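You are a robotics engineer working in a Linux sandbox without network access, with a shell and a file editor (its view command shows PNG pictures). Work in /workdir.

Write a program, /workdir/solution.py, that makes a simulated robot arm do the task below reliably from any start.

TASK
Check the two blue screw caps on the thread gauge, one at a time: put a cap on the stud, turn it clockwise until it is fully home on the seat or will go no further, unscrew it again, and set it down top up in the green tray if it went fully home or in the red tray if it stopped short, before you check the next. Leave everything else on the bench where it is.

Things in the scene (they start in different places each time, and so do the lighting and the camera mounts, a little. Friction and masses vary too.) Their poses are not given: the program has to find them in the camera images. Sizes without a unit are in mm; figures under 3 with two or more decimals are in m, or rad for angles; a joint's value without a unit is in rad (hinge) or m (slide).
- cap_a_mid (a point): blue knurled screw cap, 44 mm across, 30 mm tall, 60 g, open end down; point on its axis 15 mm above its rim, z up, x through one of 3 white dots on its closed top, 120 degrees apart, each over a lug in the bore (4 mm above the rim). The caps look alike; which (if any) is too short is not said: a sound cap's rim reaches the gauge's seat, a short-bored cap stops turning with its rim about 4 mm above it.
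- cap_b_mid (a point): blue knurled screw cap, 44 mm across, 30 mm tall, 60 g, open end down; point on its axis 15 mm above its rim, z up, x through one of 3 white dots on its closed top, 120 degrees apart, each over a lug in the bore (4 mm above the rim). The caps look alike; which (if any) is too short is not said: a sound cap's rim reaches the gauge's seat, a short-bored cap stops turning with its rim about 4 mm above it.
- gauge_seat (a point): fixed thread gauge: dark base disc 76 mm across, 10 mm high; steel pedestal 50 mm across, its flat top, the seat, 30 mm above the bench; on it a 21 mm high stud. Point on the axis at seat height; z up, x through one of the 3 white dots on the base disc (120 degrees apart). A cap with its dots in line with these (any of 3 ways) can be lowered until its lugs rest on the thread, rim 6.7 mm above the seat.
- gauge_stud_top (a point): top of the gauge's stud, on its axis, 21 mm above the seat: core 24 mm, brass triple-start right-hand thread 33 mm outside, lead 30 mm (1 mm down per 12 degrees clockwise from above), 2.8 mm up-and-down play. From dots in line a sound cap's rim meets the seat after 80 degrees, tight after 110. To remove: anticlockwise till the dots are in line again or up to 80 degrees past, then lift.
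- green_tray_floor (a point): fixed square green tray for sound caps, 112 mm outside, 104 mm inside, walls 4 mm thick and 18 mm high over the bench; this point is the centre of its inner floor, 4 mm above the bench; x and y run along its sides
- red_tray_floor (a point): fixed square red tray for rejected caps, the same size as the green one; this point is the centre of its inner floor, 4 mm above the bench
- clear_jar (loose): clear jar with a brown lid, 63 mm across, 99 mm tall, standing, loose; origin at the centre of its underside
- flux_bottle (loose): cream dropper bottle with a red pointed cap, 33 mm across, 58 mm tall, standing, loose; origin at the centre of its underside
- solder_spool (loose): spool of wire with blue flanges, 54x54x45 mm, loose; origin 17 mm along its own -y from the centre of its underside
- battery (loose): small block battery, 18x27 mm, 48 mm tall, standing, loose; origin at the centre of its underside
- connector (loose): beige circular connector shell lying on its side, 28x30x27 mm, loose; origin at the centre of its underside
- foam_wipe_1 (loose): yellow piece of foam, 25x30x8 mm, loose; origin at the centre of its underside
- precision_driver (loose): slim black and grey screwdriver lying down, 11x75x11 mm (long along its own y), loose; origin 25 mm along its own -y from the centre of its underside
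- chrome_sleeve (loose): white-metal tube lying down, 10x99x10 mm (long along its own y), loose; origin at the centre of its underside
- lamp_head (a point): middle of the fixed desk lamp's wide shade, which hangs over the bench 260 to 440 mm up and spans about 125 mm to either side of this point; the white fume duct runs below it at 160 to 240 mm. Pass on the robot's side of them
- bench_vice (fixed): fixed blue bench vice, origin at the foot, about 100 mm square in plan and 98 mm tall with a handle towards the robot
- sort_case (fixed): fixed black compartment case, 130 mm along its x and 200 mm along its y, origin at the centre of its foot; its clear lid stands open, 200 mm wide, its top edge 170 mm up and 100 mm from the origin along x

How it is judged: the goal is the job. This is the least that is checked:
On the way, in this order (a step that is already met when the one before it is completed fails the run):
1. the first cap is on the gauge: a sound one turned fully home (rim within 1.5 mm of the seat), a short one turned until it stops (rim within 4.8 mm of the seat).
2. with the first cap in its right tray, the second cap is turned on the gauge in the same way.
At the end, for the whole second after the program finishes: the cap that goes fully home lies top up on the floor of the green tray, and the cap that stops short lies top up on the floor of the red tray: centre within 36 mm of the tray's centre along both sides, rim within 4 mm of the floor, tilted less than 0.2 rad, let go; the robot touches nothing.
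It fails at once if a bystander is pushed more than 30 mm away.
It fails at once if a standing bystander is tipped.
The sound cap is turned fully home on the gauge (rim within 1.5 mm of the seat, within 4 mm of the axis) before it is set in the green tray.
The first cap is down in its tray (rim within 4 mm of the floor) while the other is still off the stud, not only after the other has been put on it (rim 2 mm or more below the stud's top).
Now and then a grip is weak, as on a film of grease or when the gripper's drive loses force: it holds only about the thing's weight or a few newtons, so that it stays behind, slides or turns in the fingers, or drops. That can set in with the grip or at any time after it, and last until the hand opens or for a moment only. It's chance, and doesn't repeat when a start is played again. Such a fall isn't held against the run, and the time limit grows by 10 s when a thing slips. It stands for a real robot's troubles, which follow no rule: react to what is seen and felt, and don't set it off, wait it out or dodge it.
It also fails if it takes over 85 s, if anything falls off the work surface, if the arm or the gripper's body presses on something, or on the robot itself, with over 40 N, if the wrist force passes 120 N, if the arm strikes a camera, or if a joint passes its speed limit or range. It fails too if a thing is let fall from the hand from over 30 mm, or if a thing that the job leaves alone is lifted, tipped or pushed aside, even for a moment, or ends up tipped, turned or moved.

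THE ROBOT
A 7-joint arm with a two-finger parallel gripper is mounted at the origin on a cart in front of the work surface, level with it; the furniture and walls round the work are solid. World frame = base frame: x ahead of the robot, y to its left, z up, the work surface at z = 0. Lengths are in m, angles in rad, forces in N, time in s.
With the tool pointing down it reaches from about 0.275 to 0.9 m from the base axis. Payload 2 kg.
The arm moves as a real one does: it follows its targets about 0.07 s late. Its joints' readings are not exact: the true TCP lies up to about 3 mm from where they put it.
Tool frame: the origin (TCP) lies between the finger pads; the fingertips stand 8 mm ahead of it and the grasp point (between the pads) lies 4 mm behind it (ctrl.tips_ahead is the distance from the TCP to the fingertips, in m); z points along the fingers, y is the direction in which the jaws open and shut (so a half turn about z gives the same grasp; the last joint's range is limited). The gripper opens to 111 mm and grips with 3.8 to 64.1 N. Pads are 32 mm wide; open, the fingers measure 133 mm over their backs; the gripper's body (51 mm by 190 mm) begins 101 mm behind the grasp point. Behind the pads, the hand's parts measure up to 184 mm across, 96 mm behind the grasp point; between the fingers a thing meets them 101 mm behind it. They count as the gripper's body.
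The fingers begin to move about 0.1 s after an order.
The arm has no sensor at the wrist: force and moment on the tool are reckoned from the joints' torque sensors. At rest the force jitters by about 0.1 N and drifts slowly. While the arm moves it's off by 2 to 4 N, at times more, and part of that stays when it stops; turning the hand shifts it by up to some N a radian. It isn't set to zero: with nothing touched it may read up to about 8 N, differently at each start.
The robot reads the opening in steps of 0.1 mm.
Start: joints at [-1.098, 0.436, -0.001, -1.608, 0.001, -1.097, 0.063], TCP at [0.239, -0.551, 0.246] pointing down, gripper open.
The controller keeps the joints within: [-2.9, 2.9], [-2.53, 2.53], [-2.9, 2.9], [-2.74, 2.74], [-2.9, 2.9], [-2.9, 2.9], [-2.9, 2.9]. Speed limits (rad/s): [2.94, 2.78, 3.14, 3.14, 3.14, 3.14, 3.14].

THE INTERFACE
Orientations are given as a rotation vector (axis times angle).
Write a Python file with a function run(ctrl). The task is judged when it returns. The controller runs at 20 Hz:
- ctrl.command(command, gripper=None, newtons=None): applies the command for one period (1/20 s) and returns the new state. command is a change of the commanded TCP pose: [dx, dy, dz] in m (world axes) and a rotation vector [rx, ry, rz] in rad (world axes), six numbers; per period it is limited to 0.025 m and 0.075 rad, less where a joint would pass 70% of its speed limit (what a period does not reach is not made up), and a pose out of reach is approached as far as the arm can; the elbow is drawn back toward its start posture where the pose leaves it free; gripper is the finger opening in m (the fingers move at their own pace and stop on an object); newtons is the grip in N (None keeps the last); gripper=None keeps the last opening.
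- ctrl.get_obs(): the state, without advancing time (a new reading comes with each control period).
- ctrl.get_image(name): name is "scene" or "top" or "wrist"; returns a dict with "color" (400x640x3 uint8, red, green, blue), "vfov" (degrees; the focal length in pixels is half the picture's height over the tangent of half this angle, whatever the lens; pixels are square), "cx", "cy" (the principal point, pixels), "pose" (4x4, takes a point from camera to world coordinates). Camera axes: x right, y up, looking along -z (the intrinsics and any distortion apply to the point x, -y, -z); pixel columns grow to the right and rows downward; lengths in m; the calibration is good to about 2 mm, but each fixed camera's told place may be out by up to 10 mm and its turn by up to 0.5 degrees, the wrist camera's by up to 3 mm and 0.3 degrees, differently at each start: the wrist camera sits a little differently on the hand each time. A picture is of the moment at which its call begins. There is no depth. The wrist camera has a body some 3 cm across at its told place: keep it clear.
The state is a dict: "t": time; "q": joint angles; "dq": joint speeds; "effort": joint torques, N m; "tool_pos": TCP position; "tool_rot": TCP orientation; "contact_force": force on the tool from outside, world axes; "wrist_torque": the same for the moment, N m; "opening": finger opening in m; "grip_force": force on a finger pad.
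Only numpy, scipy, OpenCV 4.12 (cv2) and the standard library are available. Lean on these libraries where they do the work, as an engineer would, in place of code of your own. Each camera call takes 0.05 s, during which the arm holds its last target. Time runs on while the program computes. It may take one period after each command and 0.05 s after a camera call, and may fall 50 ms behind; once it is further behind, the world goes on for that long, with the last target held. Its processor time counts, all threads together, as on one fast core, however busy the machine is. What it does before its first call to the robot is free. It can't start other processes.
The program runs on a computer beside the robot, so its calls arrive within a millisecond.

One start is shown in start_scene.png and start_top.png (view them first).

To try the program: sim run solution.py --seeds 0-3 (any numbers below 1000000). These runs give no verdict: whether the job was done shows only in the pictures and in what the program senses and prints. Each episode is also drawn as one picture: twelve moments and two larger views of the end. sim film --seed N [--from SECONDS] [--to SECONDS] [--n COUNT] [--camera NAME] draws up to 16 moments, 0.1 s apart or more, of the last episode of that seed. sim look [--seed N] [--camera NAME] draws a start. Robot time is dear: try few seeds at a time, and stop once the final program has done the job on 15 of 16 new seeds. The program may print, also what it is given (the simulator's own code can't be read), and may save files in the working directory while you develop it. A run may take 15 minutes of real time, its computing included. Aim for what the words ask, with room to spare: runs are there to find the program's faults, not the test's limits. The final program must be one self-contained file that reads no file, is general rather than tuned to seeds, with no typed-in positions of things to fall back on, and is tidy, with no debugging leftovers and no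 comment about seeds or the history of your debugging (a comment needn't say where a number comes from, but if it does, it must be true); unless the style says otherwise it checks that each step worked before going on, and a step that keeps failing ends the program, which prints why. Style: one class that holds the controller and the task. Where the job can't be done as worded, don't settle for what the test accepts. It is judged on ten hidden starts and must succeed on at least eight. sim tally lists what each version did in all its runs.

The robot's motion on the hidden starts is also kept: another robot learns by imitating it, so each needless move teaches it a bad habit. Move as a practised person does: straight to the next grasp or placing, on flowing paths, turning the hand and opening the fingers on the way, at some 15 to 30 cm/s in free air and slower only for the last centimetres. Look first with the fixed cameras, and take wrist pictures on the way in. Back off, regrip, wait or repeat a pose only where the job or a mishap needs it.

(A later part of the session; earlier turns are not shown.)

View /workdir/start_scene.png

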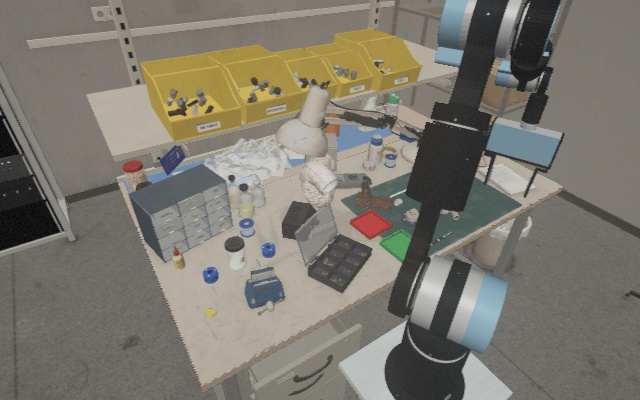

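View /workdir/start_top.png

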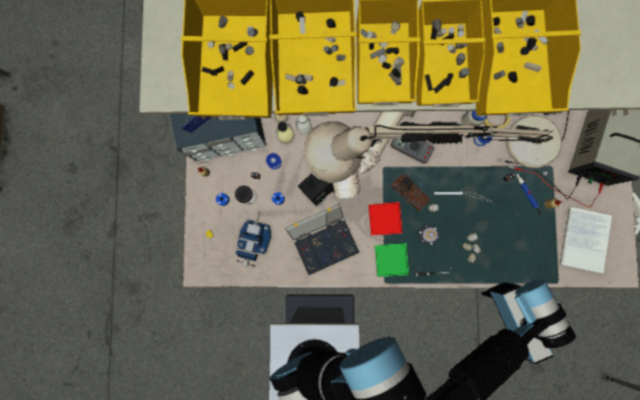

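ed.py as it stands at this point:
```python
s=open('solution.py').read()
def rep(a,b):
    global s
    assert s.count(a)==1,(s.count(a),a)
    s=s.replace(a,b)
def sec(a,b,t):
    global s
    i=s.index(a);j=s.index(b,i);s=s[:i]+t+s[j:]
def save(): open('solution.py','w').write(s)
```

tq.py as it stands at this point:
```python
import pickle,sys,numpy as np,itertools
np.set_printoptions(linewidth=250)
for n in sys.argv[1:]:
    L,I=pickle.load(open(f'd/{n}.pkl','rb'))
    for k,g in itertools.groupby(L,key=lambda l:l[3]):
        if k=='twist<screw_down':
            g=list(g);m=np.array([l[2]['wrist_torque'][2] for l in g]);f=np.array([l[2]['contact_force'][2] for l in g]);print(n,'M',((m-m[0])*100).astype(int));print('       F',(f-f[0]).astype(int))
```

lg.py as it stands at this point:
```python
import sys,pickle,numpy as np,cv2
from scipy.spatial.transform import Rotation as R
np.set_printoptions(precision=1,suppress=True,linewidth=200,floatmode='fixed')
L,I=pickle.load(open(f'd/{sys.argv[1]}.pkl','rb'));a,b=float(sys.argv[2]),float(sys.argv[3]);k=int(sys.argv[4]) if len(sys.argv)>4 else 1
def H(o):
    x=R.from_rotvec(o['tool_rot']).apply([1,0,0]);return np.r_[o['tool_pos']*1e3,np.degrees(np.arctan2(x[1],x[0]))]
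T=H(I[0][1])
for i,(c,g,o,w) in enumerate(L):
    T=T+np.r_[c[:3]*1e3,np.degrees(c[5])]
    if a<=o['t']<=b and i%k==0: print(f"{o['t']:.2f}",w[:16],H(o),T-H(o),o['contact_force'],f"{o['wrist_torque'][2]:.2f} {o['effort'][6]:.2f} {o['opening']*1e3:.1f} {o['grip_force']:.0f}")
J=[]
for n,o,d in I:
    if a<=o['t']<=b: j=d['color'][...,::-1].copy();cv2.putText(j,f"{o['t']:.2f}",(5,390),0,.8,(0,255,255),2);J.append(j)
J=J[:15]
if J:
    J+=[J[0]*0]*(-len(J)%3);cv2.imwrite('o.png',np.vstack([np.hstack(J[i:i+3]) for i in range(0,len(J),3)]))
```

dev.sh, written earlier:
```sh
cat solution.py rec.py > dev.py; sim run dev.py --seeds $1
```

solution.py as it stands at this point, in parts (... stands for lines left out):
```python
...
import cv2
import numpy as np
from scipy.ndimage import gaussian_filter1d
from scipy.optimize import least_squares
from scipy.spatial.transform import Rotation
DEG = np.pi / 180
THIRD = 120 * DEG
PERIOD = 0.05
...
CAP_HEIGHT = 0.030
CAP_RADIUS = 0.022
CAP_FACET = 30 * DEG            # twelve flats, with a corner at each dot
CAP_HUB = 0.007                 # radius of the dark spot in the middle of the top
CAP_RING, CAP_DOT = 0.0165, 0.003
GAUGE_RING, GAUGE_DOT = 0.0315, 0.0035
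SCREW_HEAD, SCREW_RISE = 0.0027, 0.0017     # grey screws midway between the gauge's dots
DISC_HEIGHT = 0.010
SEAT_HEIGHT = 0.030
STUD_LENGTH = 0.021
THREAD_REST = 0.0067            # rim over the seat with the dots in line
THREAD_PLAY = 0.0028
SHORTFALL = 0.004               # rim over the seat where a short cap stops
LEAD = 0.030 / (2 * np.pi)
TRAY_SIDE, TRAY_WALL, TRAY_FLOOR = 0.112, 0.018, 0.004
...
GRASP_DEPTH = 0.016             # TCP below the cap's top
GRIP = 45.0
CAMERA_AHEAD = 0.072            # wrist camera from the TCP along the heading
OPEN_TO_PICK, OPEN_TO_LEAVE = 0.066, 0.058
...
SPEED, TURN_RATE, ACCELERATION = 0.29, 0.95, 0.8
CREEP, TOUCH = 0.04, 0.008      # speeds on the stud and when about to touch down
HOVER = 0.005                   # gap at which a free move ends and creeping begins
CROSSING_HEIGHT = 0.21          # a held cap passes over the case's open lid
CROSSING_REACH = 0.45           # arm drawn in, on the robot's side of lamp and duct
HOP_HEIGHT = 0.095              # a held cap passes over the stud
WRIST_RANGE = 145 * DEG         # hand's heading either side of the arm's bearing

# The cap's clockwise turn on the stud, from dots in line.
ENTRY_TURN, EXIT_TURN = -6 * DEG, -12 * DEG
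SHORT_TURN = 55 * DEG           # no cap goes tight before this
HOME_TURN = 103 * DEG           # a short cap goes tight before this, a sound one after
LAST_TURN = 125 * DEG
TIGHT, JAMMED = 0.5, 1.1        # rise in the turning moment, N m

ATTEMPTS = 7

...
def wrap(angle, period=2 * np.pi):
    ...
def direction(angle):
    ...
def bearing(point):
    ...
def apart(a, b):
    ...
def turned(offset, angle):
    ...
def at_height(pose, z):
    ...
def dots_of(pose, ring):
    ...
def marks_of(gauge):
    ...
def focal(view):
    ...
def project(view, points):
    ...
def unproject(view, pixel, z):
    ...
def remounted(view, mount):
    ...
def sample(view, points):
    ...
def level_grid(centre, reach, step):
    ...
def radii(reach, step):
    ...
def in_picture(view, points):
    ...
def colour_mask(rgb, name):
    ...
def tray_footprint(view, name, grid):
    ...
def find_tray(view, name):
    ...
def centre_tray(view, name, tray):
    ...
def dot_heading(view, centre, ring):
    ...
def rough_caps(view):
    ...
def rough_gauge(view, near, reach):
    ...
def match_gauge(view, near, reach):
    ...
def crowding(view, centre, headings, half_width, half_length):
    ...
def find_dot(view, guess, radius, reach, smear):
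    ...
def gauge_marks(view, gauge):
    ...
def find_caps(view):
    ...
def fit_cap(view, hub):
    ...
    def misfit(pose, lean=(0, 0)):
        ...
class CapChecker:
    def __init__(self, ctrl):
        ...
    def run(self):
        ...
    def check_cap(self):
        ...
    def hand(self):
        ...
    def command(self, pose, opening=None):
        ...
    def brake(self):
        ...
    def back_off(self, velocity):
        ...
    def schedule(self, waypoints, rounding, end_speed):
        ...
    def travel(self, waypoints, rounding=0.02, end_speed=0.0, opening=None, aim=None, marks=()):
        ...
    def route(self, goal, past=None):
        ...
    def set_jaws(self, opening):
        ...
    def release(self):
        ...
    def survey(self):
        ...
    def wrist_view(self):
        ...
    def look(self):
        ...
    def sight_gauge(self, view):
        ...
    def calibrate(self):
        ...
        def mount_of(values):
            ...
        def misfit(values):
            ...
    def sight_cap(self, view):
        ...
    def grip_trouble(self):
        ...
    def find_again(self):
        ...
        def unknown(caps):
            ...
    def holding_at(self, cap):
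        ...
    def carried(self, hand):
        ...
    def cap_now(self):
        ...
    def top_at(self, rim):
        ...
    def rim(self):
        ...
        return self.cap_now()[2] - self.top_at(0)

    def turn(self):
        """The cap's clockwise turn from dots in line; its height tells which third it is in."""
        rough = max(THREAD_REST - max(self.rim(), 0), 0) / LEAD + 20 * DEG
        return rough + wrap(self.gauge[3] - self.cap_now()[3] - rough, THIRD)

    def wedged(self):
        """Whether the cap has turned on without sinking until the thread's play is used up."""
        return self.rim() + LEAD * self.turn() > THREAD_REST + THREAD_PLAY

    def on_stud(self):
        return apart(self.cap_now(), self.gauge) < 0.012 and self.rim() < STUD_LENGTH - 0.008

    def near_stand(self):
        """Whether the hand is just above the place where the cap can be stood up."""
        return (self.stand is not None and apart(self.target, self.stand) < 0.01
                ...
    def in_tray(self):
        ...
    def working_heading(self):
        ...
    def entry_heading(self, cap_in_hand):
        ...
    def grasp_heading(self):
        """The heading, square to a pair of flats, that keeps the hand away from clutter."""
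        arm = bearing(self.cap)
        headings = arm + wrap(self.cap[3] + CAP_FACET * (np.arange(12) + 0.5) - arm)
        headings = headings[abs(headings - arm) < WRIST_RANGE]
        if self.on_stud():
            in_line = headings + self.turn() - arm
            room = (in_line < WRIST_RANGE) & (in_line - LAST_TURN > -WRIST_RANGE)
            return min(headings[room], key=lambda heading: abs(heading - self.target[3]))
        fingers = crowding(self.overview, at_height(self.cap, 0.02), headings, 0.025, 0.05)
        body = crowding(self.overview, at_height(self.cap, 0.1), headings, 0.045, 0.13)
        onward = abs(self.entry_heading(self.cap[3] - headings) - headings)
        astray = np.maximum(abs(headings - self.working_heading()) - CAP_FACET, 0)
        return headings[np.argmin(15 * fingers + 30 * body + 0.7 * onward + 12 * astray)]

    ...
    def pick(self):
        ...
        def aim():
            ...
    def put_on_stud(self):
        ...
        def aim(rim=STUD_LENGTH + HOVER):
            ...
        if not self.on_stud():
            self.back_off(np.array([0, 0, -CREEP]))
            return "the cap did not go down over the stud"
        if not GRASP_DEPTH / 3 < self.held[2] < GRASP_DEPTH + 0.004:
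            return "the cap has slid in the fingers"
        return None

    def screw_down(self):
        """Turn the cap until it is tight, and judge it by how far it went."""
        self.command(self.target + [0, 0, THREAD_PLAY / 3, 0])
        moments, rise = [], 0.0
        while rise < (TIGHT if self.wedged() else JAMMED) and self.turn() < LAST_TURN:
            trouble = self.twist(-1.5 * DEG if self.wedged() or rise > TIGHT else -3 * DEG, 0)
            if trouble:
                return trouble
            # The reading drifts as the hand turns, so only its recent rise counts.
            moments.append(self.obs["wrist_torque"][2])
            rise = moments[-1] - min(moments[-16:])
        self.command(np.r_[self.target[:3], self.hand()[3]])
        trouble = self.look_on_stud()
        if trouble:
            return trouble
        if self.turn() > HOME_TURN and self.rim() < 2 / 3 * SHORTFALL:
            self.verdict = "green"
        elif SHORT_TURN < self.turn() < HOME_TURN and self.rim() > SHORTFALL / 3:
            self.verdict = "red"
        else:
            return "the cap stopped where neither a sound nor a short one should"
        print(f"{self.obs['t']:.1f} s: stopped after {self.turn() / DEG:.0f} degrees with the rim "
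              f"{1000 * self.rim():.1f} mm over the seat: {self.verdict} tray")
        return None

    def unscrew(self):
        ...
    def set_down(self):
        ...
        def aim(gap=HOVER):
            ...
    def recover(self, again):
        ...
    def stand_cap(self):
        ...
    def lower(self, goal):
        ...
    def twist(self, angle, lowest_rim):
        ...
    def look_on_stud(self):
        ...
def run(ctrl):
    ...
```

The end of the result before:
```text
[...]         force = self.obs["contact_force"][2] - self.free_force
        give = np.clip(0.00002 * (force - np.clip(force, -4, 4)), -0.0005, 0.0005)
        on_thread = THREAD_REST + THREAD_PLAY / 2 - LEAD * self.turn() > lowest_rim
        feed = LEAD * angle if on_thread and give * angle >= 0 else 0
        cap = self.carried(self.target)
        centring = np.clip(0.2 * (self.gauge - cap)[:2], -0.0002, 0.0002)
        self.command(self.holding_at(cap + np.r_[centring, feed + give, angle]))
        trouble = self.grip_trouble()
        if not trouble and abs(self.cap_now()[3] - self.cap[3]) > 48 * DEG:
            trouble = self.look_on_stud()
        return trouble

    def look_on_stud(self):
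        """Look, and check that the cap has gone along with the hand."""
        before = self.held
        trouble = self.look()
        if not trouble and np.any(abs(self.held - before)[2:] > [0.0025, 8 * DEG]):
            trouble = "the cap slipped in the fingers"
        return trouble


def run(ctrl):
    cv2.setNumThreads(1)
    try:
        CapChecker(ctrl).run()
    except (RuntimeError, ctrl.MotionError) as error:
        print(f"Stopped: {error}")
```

```bash
cd /workdir; python3 - <<'E'
from ed import *
rep('self.working_heading()) - CAP_FACET, 0)','self.working_heading()) - 20 * DEG, 0)')
rep('''that keeps the hand away from clutter."""''','''that avoids clutter and needless turning."""''')
save()
E
cat solution.py rec.py > same.py; cat >> same.py <<'E'
_sd=CapChecker.set_down
def sd(s):
    s.verdict=max(s.trays,key=lambda n:s.trays[n][0]);return _sd(s)
CapChecker.set_down=sd
E
sim run same.py --seeds 9-10 | grep -v "pick\|put_on"
```

```text
seed 9: ran (34.25 s)
  peaks (forces smoothed over 0.04 s; joint_speed as a share of its limit): {'wrist_N': 17.83, 'joint_speed': 0.38}
  printed:
    11.1 s: stopped after 86 degrees with the rim 3.6 mm over the seat: red tray
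      # set_down 15.1 hand [ 517.2 -246.    18.1   -8. ] held None -24.6 3.2 29.9 -75.0
    27.4 s: stopped after 126 degrees with the rim -0.1 mm over the seat: green tray
      # set_down 32.1 hand [ 566.1 -251.9   18.    -8. ] held None 24.7 -2.6 29.9 -105.1
    log r83243 weak [] gaps []
seed 10: ran (34.05 s)
  peaks (forces smoothed over 0.04 s; joint_speed as a share of its limit): {'wrist_N': 17.27, 'joint_speed': 0.4}
  printed:
    10.9 s: stopped after 87 degrees with the rim 3.3 mm over the seat: red tray
      # set_down 15.1 hand [ 543.6 -228.    18.3   86.2] held None 1.3 23.8 29.3 74.9
    27.3 s: stopped after 126 degrees with the rim -0.4 mm over the seat: green tray
      # set_down 31.9 hand [ 541.9 -275.8   18.3   86.3] held None -1.0 -24.4 29.8 14.9
    log r32157 weak [] gaps []
seed 9 drawn, picture: /workdir/pics/film_32_9.png
seed 10 drawn, picture: /workdir/pics/film_32_10.png
2 run
```

```bash
cd /workdir; sim run solution.py --seeds 100-107
```

```text
seed 100: ran (32.85 s)
  peaks (forces smoothed over 0.04 s; joint_speed as a share of its limit): {'wrist_N': 21.42, 'joint_speed': 0.37}
  printed:
    10.8 s: stopped after 126 degrees with the rim -0.2 mm over the seat: green tray
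    26.9 s: stopped after 85 degrees with the rim 4.2 mm over the seat: red tray
seed 101: ran (37.9 s)
  peaks (forces smoothed over 0.04 s; joint_speed as a share of its limit): {'wrist_N': 17.02, 'joint_speed': 0.37}
  printed:
    4.6 s: the grip is weak
    13.5 s: stopped after 75 degrees with the rim 3.3 mm over the seat: red tray
    28.3 s: the cap stopped where neither a sound nor a short one should
    30.2 s: stopped after 65 degrees with the rim 1.8 mm over the seat: red tray
    30.3 s: the grip is weak
seed 102: ran (35.65 s)
  peaks (forces smoothed over 0.04 s; joint_speed as a share of its limit): {'wrist_N': 20.93, 'joint_speed': 0.37}
  printed:
    10.3 s: stopped after 86 degrees with the rim 3.5 mm over the seat: red tray
    19.6 s: the grip is weak
    28.9 s: stopped after 126 degrees with the rim -0.5 mm over the seat: green tray
seed 103: ran (34.05 s)
  peaks (forces smoothed over 0.04 s; joint_speed as a share of its limit): {'wrist_N': 24.16, 'joint_speed': 0.38}
  printed:
    11.1 s: stopped after 86 degrees with the rim 3.1 mm over the seat: red tray
    27.4 s: stopped after 123 degrees with the rim -0.3 mm over the seat: green tray
seed 104: ran (33.3 s)
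  peaks (forces smoothed over 0.04 s; joint_speed as a share of its limit): {'wrist_N': 19.02, 'joint_speed': 0.38}
  printed:
    10.9 s: stopped after 127 degrees with the rim -0.6 mm over the seat: green tray
    27.2 s: stopped after 82 degrees with the rim 2.9 mm over the seat: red tray
seed 105: ran (32.75 s)
  peaks (forces smoothed over 0.04 s; joint_speed as a share of its limit): {'wrist_N': 20.38, 'joint_speed': 0.36}
  printed:
    10.9 s: stopped after 122 degrees with the rim -0.2 mm over the seat: green tray
    26.6 s: stopped after 77 degrees with the rim 3.4 mm over the seat: red tray
seed 106: ran (36.25 s)
  peaks (forces smoothed over 0.04 s; joint_speed as a share of its limit): {'wrist_N': 21.07, 'joint_speed': 0.38}
  printed:
    11.5 s: stopped after 128 degrees with the rim -0.4 mm over the seat: green tray
    20.8 s: the grip is weak
    30.1 s: stopped after 86 degrees with the rim 3.6 mm over the seat: red tray
seed 107: ran (32.35 s)
  peaks (forces smoothed over 0.04 s; joint_speed as a share of its limit): {'wrist_N': 25.71, 'joint_speed': 0.4}
  printed:
    10.1 s: stopped after 79 degrees with the rim 3.2 mm over the seat: red tray
    25.6 s: stopped after 128 degrees with the rim -0.9 mm over the seat: green tray
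seed 100 drawn, picture: /workdir/pics/film_40_100.png
seed 101 drawn, picture: /workdir/pics/film_40_101.png
seed 102 drawn, picture: /workdir/pics/film_40_102.png
seed 103 drawn, picture: /workdir/pics/film_40_103.png
seed 104 drawn, picture: /workdir/pics/film_40_104.png
seed 105 drawn, picture: /workdir/pics/film_40_105.png
seed 106 drawn, picture: /workdir/pics/film_40_106.png
seed 107 drawn, picture: /workdir/pics/film_40_107.png
8 run
```

```bash
cd /workdir; sim film --seed 101 --from 26 --to 31 --n 12 --camera wrist; sh dev.sh 101 | tee o.txt; n=$(grep -o 'log r[0-9]*' o.txt | cut -c5-); python3 tq.py $n; python3 lg.py $n 23.5 28.5 1 | cut -c1-130
```

```text
picture: /workdir/pics/part_0_101.png
seed 101: ran (36.2 s)
  peaks (forces smoothed over 0.04 s; joint_speed as a share of its limit): {'wrist_N': 16.82, 'joint_speed': 0.39}
  printed:
      # pick 4.2 hand [586.6 145.2  14.9  48.5] held [  0.    0.2  15.6 -44.9] rim -30.2 off 572.4 mnt [-0.   0.2 -0.7] 1
      # put_on_stud 9.0 hand [ 483.4 -423.5   51.1   62.8] held [  3.   -0.1  15.9 -45.1] rim 6.5 off 0.2 mnt [0.6 3.2 0.3] 5
    10.3 s: stopped after 56 degrees with the rim 3.6 mm over the seat: red tray
      # set_down 14.1 hand [ 542.1 -225.5   18.5   93.6] held None -1.3 24.2 29.6 134.7
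      # pick 18.4 hand [577.6 350.8  14.5  66.6] held [   0.6   -0.2   15.9 -105. ] rim -30.2 off 778.5 mnt [0.9 2.3 0. ] 10
      # put_on_stud 23.9 hand [ 483.9 -421.6   50.9    2.6] held [   0.5   -0.1   15.8 -105.1] rim 6.1 off 0.1 mnt [ 0.4  2.  -0.1] 10
    24.7 s: the cap stopped where neither a sound nor a short one should
      # pick 25.4 hand [ 484.5 -421.5   49.   -25.9] held [ 0.1  0.  16.1 14.8] rim 4.7 off 0.2 mnt [-0.2  2.4  0.1] 10
      # put_on_stud 25.4 hand [ 484.5 -421.5   49.   -25.9] held [ 0.1  0.  16.1 14.8] rim 4.7 off 0.2 mnt [-0.2  2.4  0.1] 10
    26.4 s: the cap stopped where neither a sound nor a short one should
      # pick 27.6 hand [ 484.4 -421.5   45.4  -65.2] held [-1.6 -0.  15.5 13.8] rim 0.6 off 1.5 mnt [-0.1  2.4  0.2] 10
      # put_on_stud 27.6 hand [ 484.4 -421.5   45.4  -65.2] held [-1.6 -0.  15.5 13.8] rim 0.6 off 1.5 mnt [-0.1  2.4  0.2] 10
    29.4 s: stopped after 122 degrees with the rim -0.2 mm over the seat: green tray
      # set_down 34.0 hand [ 384.1 -254.1   18.3   -1.6] held None 1.1 -0.1 29.7 13.6
    log r07639 weak [] gaps [24.85, 26.5]
seed 101 drawn, picture: /workdir/pics/film_41_101.png
1 run
r07639 M [  0   9   6  10  26  14  23   2  -3   3  -7  10  24  26  29  29  28  27  51  64  64  82 103]
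       F [ 0 -4 -5 -6 -6 -5 -6 -5 -5 -5 -5 -4 -4 -4 -4  0  0 -1  1  0  1  0  0]
r07639 M [  0   1  -1  24  29  48  75  76  79  72 104  91 107 112]
       F [ 0  0  0  0  0  0 -1  0  0  0  0  0  0  0]
r07639 M [  0  -3   4  22  36  60  60  68  86  98 102  97  93  93 107]
       F [0 0 0 0 0 0 0 0 0 0 0 0 0 0 0]
r07639 M [  0  16  35  39  32  45  61  57  65  75  70  88  94  93  99 100  95 108 107 118 132 136 120 124 132 137 139 138 152 167 164 156]
       F [ 0  0  0  0  0 -1  0  0  0  0  0  0  0  0  0  2  2  2  3  2  2  2  3  3  4  3  3  4  3  1  4  4]
23.50 lower<put_on_stu [ 484.1 -421.5   53.7    2.6] [ 0.1  0.1 -0.4  0.0] [  0.3 -10.0  -1.8] -2.13 -2.04 43.7 45
23.55 lower<put_on_stu [ 484.1 -421.5   53.2    2.6] [ 0.0  0.1 -0.4 -0.0] [ 0.6 -9.9 -1.8] -2.10 -2.01 43.7 45
23.60 lower<put_on_stu [ 484.1 -421.5   52.7    2.6] [ 0.0  0.1 -0.2 -0.0] [  0.7 -10.2  -1.7] -2.16 -2.05 43.7 45
23.65 lower<put_on_stu [ 484.0 -421.4   52.2    2.6] [ 0.1 -0.0 -0.1 -0.0] [  0.5 -10.0  -1.8] -2.12 -2.02 43.7 45
23.70 lower<put_on_stu [ 483.9 -421.4   51.7    2.6] [ 0.2 -0.1  0.0 -0.0] [ 0.6 -9.8 -1.5] -2.08 -1.99 43.7 45
23.75 lower<put_on_stu [ 483.8 -421.4   51.3    2.6] [ 0.3 -0.1  0.0 -0.0] [ 0.2 -9.4  2.4] -2.09 -1.99 43.7 45
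23.80 lower<put_on_stu [ 483.8 -421.5   51.0    2.6] [ 0.3  0.0 -0.2  0.0] [-0.4 -8.7  6.3] -2.14 -2.05 43.7 45
23.85 lower<put_on_stu [ 483.9 -421.6   50.9    2.6] [0.3 0.1 0.1 0.0] [-0.7 -8.5  7.6] -2.19 -2.10 43.7 45
23.95 screw_down<check [ 483.9 -421.7   51.0    2.6] [0.2 0.2 1.0 0.0] [ 0.1 -9.3  2.9] -2.17 -2.08 43.7 45
24.00 twist<screw_down [ 483.9 -421.7   51.2    2.1] [ 0.2  0.2  0.5 -2.5] [  0.4 -10.0  -0.8] -2.04 -1.86 43.7 45
24.05 twist<screw_down [ 484.0 -421.5   51.4    0.1] [ 0.1 -0.0  0.1 -3.5] [ 0.7 -9.6 -1.4] -2.03 -1.89 43.7 45
24.10 twist<screw_down [ 483.9 -421.6   51.7   -2.7] [ 0.1  0.1 -0.5 -3.6] [  0.6 -10.1  -0.7] -2.06 -1.93 43.7 45
24.15 twist<screw_down [ 483.6 -422.1   51.8   -5.7] [ 0.4  0.7 -0.9 -3.7] [ 0.9 -9.5 -0.7] -1.79 -1.66 43.7 45
24.20 twist<screw_down [ 483.4 -422.3   51.6   -8.7] [ 0.6  0.9 -0.9 -3.7] [ 0.3 -9.3 -1.3] -1.74 -1.61 43.7 45
24.25 twist<screw_down [ 483.4 -422.1   51.2  -11.6] [ 0.6  0.7 -0.7 -3.7] [ 0.5 -8.8 -1.3] -1.55 -1.44 43.7 45
24.30 twist<screw_down [ 483.5 -421.8   50.7  -14.4] [ 0.5  0.4 -0.3 -2.5] [ 1.5 -8.1 -1.8] -1.28 -1.20 43.7 45
24.35 twist<screw_down [ 483.4 -421.6   50.2  -16.3] [ 0.5  0.3  0.0 -2.1] [ 1.0 -8.4 -1.5] -1.28 -1.19 43.7 45
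24.40 twist<screw_down [ 483.5 -421.3   49.8  -17.9] [ 0.4 -0.0  0.3 -2.0] [ 1.2 -8.1 -1.7] -1.24 -1.13 43.7 45
24.45 twist<screw_down [ 483.8 -421.0   49.7  -19.4] [ 0.2 -0.3  0.3 -2.0] [ 0.7 -8.2 -1.1] -1.31 -1.20 43.7 45
24.50 twist<screw_down [ 483.8 -421.0   49.7  -20.9] [ 0.1 -0.3  0.2 -2.0] [ 1.3 -7.3 -1.3] -0.99 -0.90 43.7 45
24.55 twist<screw_down [ 483.8 -421.2   49.7  -22.4] [ 0.2 -0.1 -0.0 -1.9] [ 0.7 -7.8 -1.3] -1.12 -1.02 43.7 45
24.60 twist<screw_down [ 483.7 -421.4   49.7  -24.0] [ 0.3  0.1 -0.1 -1.9] [ 1.5 -8.1 -1.1] -0.96 -0.86 43.7 45
24.65 twist<screw_down [ 483.6 -421.5   49.7  -25.5] [ 0.4  0.2 -0.2 -1.9] [ 1.7 -8.1 -1.3] -0.91 -0.82 43.7 45
24.70 screw_down<check [ 483.5 -421.5   49.5  -26.4] [ 0.5  0.3 -0.0  0.9] [ 1.7 -8.1 -1.5] -0.88 -0.87 43.7 45
24.85 set_jaws<release [ 484.1 -421.1   48.9  -25.5] [-0.1 -0.2  0.6  0.0] [ 1.1 -7.1  0.3] -0.96 -0.97 43.7 45
24.90 set_jaws<release [ 483.9 -421.3   49.0  -25.5] [ 0.0 -0.0  0.5  0.0] [ 1.6 -7.3 -0.9] -0.90 -0.81 43.7 45
24.95 set_jaws<release [ 483.8 -421.4   49.0  -25.5] [ 0.2  0.1  0.5 -0.0] [ 1.1 -7.6 -1.5] -0.93 -0.83 49.9 0
25.00 set_jaws<release [ 483.8 -421.2   49.0  -25.4] [ 0.2 -0.0  0.5 -0.0] [ 1.1 -7.6 -1.2] -0.93 -0.84 55.1 0
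25.05 travel<find_agai [ 483.8 -421.1   49.1  -25.4] [ 0.1 -0.2  0.4 -0.0] [ 1.0 -7.6 -1.4] -0.94 -0.85 57.0 0
25.15 travel<pick [ 484.0 -421.2   49.4  -25.5] [ 0.3 -0.4 -0.2 -0.4] [ 0.8 -7.2 -1.3] -0.97 -0.86 57.8 0
25.25 set_jaws<pick [ 483.8 -421.6   49.4  -25.9] [ 0.5  0.0 -0.2 -0.0] [ 1.0 -7.5 -1.4] -0.92 -0.83 58.0 0
25.30 set_jaws<pick [ 483.9 -421.8   49.3  -25.9] [ 0.4  0.3 -0.1  0.0] [ 0.9 -7.6 -1.5] -0.93 -0.83 58.0 0
25.35 set_jaws<pick [ 484.2 -421.8   49.1  -25.9] [ 0.1  0.3  0.0 -0.0] [ 1.1 -7.7 -1.7] -0.96 -0.86 51.7 0
25.40 set_jaws<pick [ 484.4 -421.6   49.0  -25.9] [-0.2  0.0  0.2 -0.0] [ 1.1 -7.7 -0.6] -0.98 -0.89 43.7 45
25.45 set_jaws<pick [ 484.5 -421.5   49.0  -25.9] [-0.2 -0.1  0.2 -0.0] [ 1.1 -7.7 -0.8] -0.95 -0.86 43.7 45
25.55 screw_down<check [ 484.4 -421.5   49.2  -25.9] [-0.1 -0.1  0.9  0.0] [ 1.3 -7.5 -2.1] -0.94 -0.85 43.7 45
25.60 twist<screw_down [ 484.3 -421.8   49.6  -26.4] [-0.0  0.2  0.3 -2.5] [ 1.6 -7.8 -1.7] -0.82 -0.63 43.7 45
25.65 twist<screw_down [ 484.4 -421.7   49.9  -28.5] [-0.1  0.1 -0.3 -3.4] [ 1.2 -7.7 -1.4] -0.85 -0.71 43.7 45
25.70 twist<screw_down [ 484.3 -421.8   50.4  -31.3] [ 0.0  0.3 -1.1 -3.6] [ 1.2 -7.5 -2.0] -0.77 -0.65 43.7 45
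25.75 twist<screw_down [ 484.0 -422.4   50.7  -34.2] [ 0.3  0.8 -1.6 -3.7] [ 1.4 -7.6 -1.9] -0.60 -0.48 43.7 45
25.80 twist<screw_down [ 483.9 -422.6   50.6  -37.2] [ 0.4  1.0 -1.7 -3.7] [ 1.7 -7.7 -1.3] -0.46 -0.33 43.7 45
25.85 twist<screw_down [ 483.9 -422.4   50.1  -40.2] [ 0.4  0.9 -1.5 -3.7] [ 2.2 -6.8 -2.1] -0.22 -0.10 43.7 45
25.90 twist<screw_down [ 484.0 -422.2   49.6  -42.9] [ 0.3  0.6 -1.1 -2.5] [ 1.9 -6.6 -1.5] -0.21 -0.15 43.7 45
25.95 twist<screw_down [ 484.0 -422.0   49.1  -44.8] [ 0.4  0.4 -0.7 -2.1] [ 1.9 -6.5 -2.1] -0.14 -0.05 43.7 45
26.00 twist<screw_down [ 484.1 -421.7   48.7  -46.4] [ 0.2  0.1 -0.5 -2.0] [ 2.5 -6.3 -2.0] 0.04 0.14 43.7 45
26.05 twist<screw_down [ 484.3 -421.4   48.5  -47.9] [ 0.1 -0.1 -0.4 -2.0] [ 2.9 -5.8 -1.3] 0.16 0.27 43.7 45
26.10 twist<screw_down [ 484.4 -421.4   48.6  -49.5] [-0.0 -0.1 -0.6 -1.9] [ 2.9 -6.1 -1.5] 0.20 0.31 43.7 45
26.15 twist<screw_down [ 484.3 -421.6   48.6  -51.0] [ 0.0  0.1 -0.8 -1.9] [ 2.5 -6.7 -1.7] 0.16 0.25 43.7 45
26.20 twist<screw_down [ 484.2 -421.8   48.6  -52.5] [ 0.1  0.3 -0.9 -1.9] [ 2.2 -7.0 -2.1] 0.11 0.21 43.7 45
26.25 twist<screw_down [ 484.2 -421.9   48.6  -54.0] [ 0.2  0.4 -1.0 -1.9] [ 1.9 -6.8 -2.5] 0.12 0.23 43.7 45
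26.30 twist<screw_down [ 484.1 -422.0   48.4  -55.5] [ 0.2  0.4 -1.0 -1.9] [ 2.4 -6.7 -2.3] 0.26 0.36 43.7 45
26.35 screw_down<check [ 484.1 -422.0   48.3  -56.5] [ 0.3  0.4 -0.8  0.9] [ 2.7 -6.7 -2.3] 0.31 0.32 43.7 45
26.50 set_jaws<release [ 484.6 -421.1   47.3  -55.5] [-0.3 -0.4  0.2  0.0] [ 3.1 -6.1 -2.3] 0.38 0.39 43.7 45
26.55 set_jaws<release [ 484.4 -421.5   47.2  -55.5] [-0.1 -0.1  0.3  0.0] [ 3.2 -6.4 -2.0] 0.45 0.53 43.7 45
26.60 set_jaws<release [ 484.2 -421.7   47.2  -55.5] [ 0.2  0.1  0.3 -0.0] [ 3.2 -6.7 -1.7] 0.47 0.57 49.9 0
26.65 set_jaws<release [ 484.2 -421.6   47.2  -55.5] [ 0.2  0.1  0.3 -0.0] [ 3.2 -6.3 -1.7] 0.49 0.58 55.1 0
26.70 travel<find_agai [ 484.3 -421.5   47.3  -55.5] [ 0.1 -0.0  0.2 -0.0] [ 3.3 -6.3 -1.8] 0.48 0.56 57.0 0
26.80 travel<pick [ 484.5 -421.5   47.6  -55.7] [-0.1 -0.0 -0.4 -0.9] [ 3.4 -6.2 -1.7] 0.52 0.64 57.8 0
26.90 travel<pick [ 484.5 -421.7   47.7  -56.9] [-0.1  0.2 -1.4 -2.4] [ 3.6 -6.2 -1.2] 0.67 0.84 58.0 0
26.95 travel<pick [ 484.3 -421.6   47.5  -58.8] [ 0.1  0.2 -1.8 -2.5] [ 3.4 -6.3 -0.9] 0.58 0.68 58.0 0
27.00 travel<pick [ 483.9 -421.8   47.2  -60.7] [ 0.5  0.3 -1.6 -1.9] [ 3.2 -6.2 -0.9] 0.59 0.69 58.0 0
27.05 travel<pick [ 483.5 -421.9   46.6  -62.1] [ 0.9  0.5 -1.1 -1.3] [ 3.1 -5.8 -1.2] 0.64 0.73 58.0 0
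27.10 travel<pick [ 483.4 -421.6   46.1  -63.1] [ 1.0  0.2 -0.6 -1.2] [ 3.4 -5.2 -1.2] 0.73 0.82 58.0 0
27.15 travel<pick [ 483.4 -421.6   46.0  -64.0] [ 1.0  0.2 -0.5 -0.8] [ 2.8 -5.7 -1.7] 0.68 0.77 58.0 0
27.20 travel<pick [ 483.7 -421.6   45.9  -64.6] [ 0.7  0.1 -0.4 -0.4] [ 3.2 -5.3 -1.2] 0.75 0.83 58.0 0
27.25 travel<pick [ 484.1 -421.5   45.6  -64.9] [ 0.3  0.1 -0.2 -0.2] [ 3.7 -5.5 -0.9] 0.81 0.91 58.0 0
27.30 travel<pick [ 484.5 -421.5   45.3  -65.1] [-0.1  0.0  0.1 -0.1] [ 3.6 -5.6 -0.7] 0.80 0.89 58.0 0
27.35 set_jaws<pick [ 484.8 -421.3   45.1  -65.1] [-0.4 -0.1  0.3 -0.1] [ 3.7 -5.7 -0.6] 0.78 0.88 58.0 0
27.40 set_jaws<pick [ 484.8 -421.2   45.1  -65.2] [-0.4 -0.2  0.4 -0.0] [ 3.6 -5.8 -0.8] 0.79 0.89 58.0 0
27.45 set_jaws<pick [ 484.6 -421.3   45.1  -65.2] [-0.2 -0.1  0.3 -0.0] [ 3.5 -5.7 -1.1] 0.78 0.87 51.7 0
27.50 set_jaws<pick [ 484.4 -421.4   45.3  -65.2] [-0.0 -0.0  0.2 -0.0] [ 3.7 -5.7 -1.1] 0.78 0.87 43.7 45
27.55 set_jaws<pick [ 484.4 -421.5   45.4  -65.2] [0.1 0.1 0.0 0.0] [ 3.5 -5.7 -1.6] 0.77 0.85 43.7 45
27.65 screw_down<check [ 484.4 -421.6   45.6  -65.2] [0.0 0.1 0.8 0.0] [ 3.4 -5.6 -1.9] 0.76 0.86 43.7 45
27.70 twist<screw_down [ 484.4 -421.8   46.0  -65.7] [ 0.1  0.1  0.2 -2.5] [ 3.5 -5.7 -1.5] 0.79 0.97 43.7 45
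27.75 twist<screw_down [ 484.5 -421.8   46.3  -67.7] [-0.0 -0.1 -0.4 -3.4] [ 3.7 -6.1 -1.8] 0.95 1.09 43.7 45
27.80 twist<screw_down [ 484.5 -422.0   46.8  -70.5] [-0.1 -0.1 -1.2 -3.6] [ 4.4 -6.1 -1.3] 1.14 1.26 43.7 45
27.85 twist<screw_down [ 484.3 -422.8   47.1  -73.5] [ 0.1  0.5 -1.7 -3.7] [ 4.4 -5.9 -1.9] 1.18 1.29 43.7 45
27.90 twist<screw_down [ 484.2 -423.3   46.9  -76.5] [ 0.3  0.8 -1.8 -3.7] [ 3.8 -5.3 -2.4] 1.12 1.24 43.7 45
27.95 twist<screw_down [ 484.1 -423.3   46.4  -79.5] [ 0.3  0.7 -1.5 -3.7] [ 4.2 -5.4 -2.5] 1.24 1.36 43.7 45
28.00 twist<screw_down [ 484.1 -423.2   45.9  -82.4] [ 0.2  0.5 -1.3 -3.7] [ 4.5 -6.3 -1.7] 1.40 1.52 43.7 45
28.05 twist<screw_down [ 484.1 -423.1   45.5  -85.2] [ 0.2  0.3 -0.9 -2.5] [ 4.4 -5.8 -1.8] 1.36 1.44 43.7 45
28.10 twist<screw_down [ 483.9 -423.2   45.1  -87.1] [ 0.3  0.4 -0.7 -2.1] [ 4.1 -6.4 -1.7] 1.44 1.53 43.7 45
28.15 twist<screw_down [ 484.0 -423.0   44.8  -88.7] [ 0.3  0.2 -0.5 -2.0] [ 4.3 -6.6 -1.3] 1.54 1.64 43.7 45
28.20 twist<screw_down [ 484.2 -422.8   44.6  -90.2] [ 0.1 -0.1 -0.5 -2.0] [ 4.3 -6.1 -1.3] 1.49 1.61 43.7 45
28.25 twist<screw_down [ 484.2 -422.8   44.6  -91.7] [-0.0 -0.1 -0.6 -1.9] [ 5.2 -6.0 -1.4] 1.67 1.78 43.7 45
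28.30 twist<screw_down [ 484.2 -423.1   44.7  -93.3] [-0.0  0.1 -0.8 -1.9] [ 5.4 -6.0 -1.8] 1.73 1.83 43.7 45
28.35 twist<screw_down [ 484.1 -423.3   44.7  -94.8] [ 0.1  0.3 -0.9 -1.9] [ 5.3 -5.9 -1.8] 1.72 1.83 43.7 45
28.40 twist<screw_down [ 484.0 -423.4   44.6  -96.3] [ 0.1  0.4 -1.0 -1.9] [ 5.4 -5.9 -1.3] 1.78 1.89 43.7 45
28.45 twist<screw_down [ 483.8 -423.4   44.6  -97.8] [ 0.2  0.5 -1.0 -1.9] [ 5.0 -5.8  0.5] 1.79 1.90 43.7 45
28.50 twist<screw_down [ 483.7 -423.5   44.5  -99.3] [ 0.3  0.5 -1.1 -1.9] [ 4.7 -5.4  0.9] 1.74 1.85 43.7 45
```

```bash
cd /workdir; python3 - <<'E'
from ed import *
sec('SHORT_TURN = 55','\nATTEMPTS','''SHORT_TURN, HOME_TURN = 76 * DEG, 115 * DEG     # a short and a sound cap are snug by here
NIP = 10 * DEG                  # the most that a snug cap is turned further
TIGHT = 0.5                     # rise in the turning moment that ends the nip, N m
JAMMED = 0.9                    # sudden rise that ends the turn anywhere, N m
''')
sec('    def wedged','    def on_stud','''    def past_snug(self):
        """How far the cap is turned past the point where one at its height is snug."""
        return self.turn() - (SHORT_TURN if self.rim() > SHORTFALL / 2 else HOME_TURN)

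''')
sec('    def screw_down','        print(f"{self.obs[\'t\']:.1f} s: stopped','''    def screw_down(self):
        """Turn the cap until it is tight; its height and its turn must agree on the verdict."""
        self.command(self.target + [0, 0, THREAD_PLAY / 4, 0])
        trouble = self.tighten()
        if not trouble and self.past_snug() < -NIP:
            trouble = self.tighten()    # it was only hanging in the thread's play
        if trouble:
            return trouble
        if not -NIP < self.past_snug() < 2.5 * NIP:
            return "the cap stopped where neither a sound nor a short one should"
        self.verdict = "red" if self.rim() > SHORTFALL / 2 else "green"
''')
rep('    def twist','''    def tighten(self):
        """Turn clockwise to a stop, bear lightly on the cap and look where it is.

        The moment reading can drift as steeply as a cap tightens, so a gradual rise
        is believed only once the thread's play has been used up.
        """
        moments = []
        while self.past_snug() < NIP:
            trouble = self.twist(-3 * DEG if self.past_snug() < -NIP else -1.5 * DEG, 0)
            if trouble:
                return trouble
            moments.append(self.obs["wrist_torque"][2])
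            tight = self.past_snug() > 0 and moments[-1] - min(moments[-16:]) > TIGHT
            if tight or moments[-1] - min(moments[-4:]) > JAMMED:
                break
        self.command(np.r_[self.target[:3], self.hand()[3]])
        lowest = self.target[2] - THREAD_PLAY
        while self.obs["contact_force"][2] - self.free_force < 4 and self.target[2] > lowest:
            self.command(self.target - [0, 0, TOUCH * PERIOD, 0])
        return self.look_on_stud()

    def twist''')
save()
E
sh dev.sh 101,6,15 | tee o.txt | grep -v "# pick"; python3 tq.py $(grep -o 'log r[0-9]*' o.txt | cut -c5-)
```

```text
seed 101: ran (33.95 s)
  peaks (forces smoothed over 0.04 s; joint_speed as a share of its limit): {'wrist_N': 18.04, 'joint_speed': 0.38}
  printed:
      # put_on_stud 9.0 hand [ 483.4 -423.5   51.1   62.8] held [  3.   -0.1  15.9 -45.1] rim 6.5 off 0.2 mnt [0.6 3.2 0.3] 5
    10.8 s: stopped after 78 degrees with the rim 3.5 mm over the seat: red tray
      # set_down 14.8 hand [ 542.  -225.4   18.6   93.6] held None -1.5 24.3 29.6 134.7
      # put_on_stud 24.5 hand [ 483.7 -421.6   51.     2.6] held [   0.7   -0.2   15.9 -105. ] rim 6.2 off 0.1 mnt [ 0.4  2.2 -0.1] 10
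    26.9 s: stopped after 116 degrees with the rim -0.4 mm over the seat: green tray
      # set_down 31.8 hand [ 381.6 -253.7   14.2   -1.6] held None 0.3 0.0 29.7 -105.1
    log r07639 weak [(30.65, 26), (30.7, 16), (30.75, 15), (30.8, 14), (30.85, 14), (30.9, 14), (30.95, 14), (31.0, 14)] gaps []
seed 6: ran (33.75 s)
  peaks (forces smoothed over 0.04 s; joint_speed as a share of its limit): {'wrist_N': 16.78, 'joint_speed': 0.38}
  printed:
      # put_on_stud 9.2 hand [ 476.5 -424.8   51.9   36.7] held [  2.2  -0.1  15.7 -45.2] rim 6.4 off 0.1 mnt [-0.5  2.6 -0.6] 5
    11.6 s: stopped after 116 degrees with the rim -0.3 mm over the seat: green tray
      # set_down 16.1 hand [ 534.5 -225.    19.4   87.6] held None 1.1 24.4 29.8 44.6
      # put_on_stud 25.9 hand [ 476.8 -425.    52.1   66.5] held [  0.7   0.2  15.5 -75. ] rim 6.5 off 0.3 mnt [-0.2  1.9 -0.8] 10
    27.7 s: stopped after 78 degrees with the rim 3.4 mm over the seat: red tray
      # set_down 31.6 hand [ 399.7 -262.4   19.4   96.5] held None 0.3 -0.4 29.7 104.9
    log r50846 weak [] gaps []
seed 15: ran (32.8 s)
  peaks (forces smoothed over 0.04 s; joint_speed as a share of its limit): {'wrist_N': 20.21, 'joint_speed': 0.38}
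  printed:
      # put_on_stud 8.4 hand [ 536.9 -237.8   51.3   56.9] held [ 0.   0.  16.5 15.1] rim 7.0 off 1.6 mnt [ 3.1  0.2 -0.8] 3
    10.4 s: stopped after 84 degrees with the rim 3.8 mm over the seat: red tray
      # set_down 14.3 hand [ 386.9 -250.7   18.5   96.2] held None -2.7 24.3 29.8 195.1
      # put_on_stud 23.4 hand [ 536.5 -237.1   50.7   57.1] held [   1.3   -0.3   17.2 -105.1] rim 7.0 off 0.6 mnt [ 3.5  1.6 -0.4] 10
    26.1 s: stopped after 126 degrees with the rim 0.3 mm over the seat: green tray
      # set_down 30.6 hand [ 471.3 -402.8   18.2   87.3] held None 0.1 0.3 30.1 -15.2
    log r62563 weak [] gaps []
seed 6 drawn, picture: /workdir/pics/film_44_6.png
seed 15 drawn, picture: /workdir/pics/film_44_15.png
seed 101 drawn, picture: /workdir/pics/film_44_101.png
3 run
```

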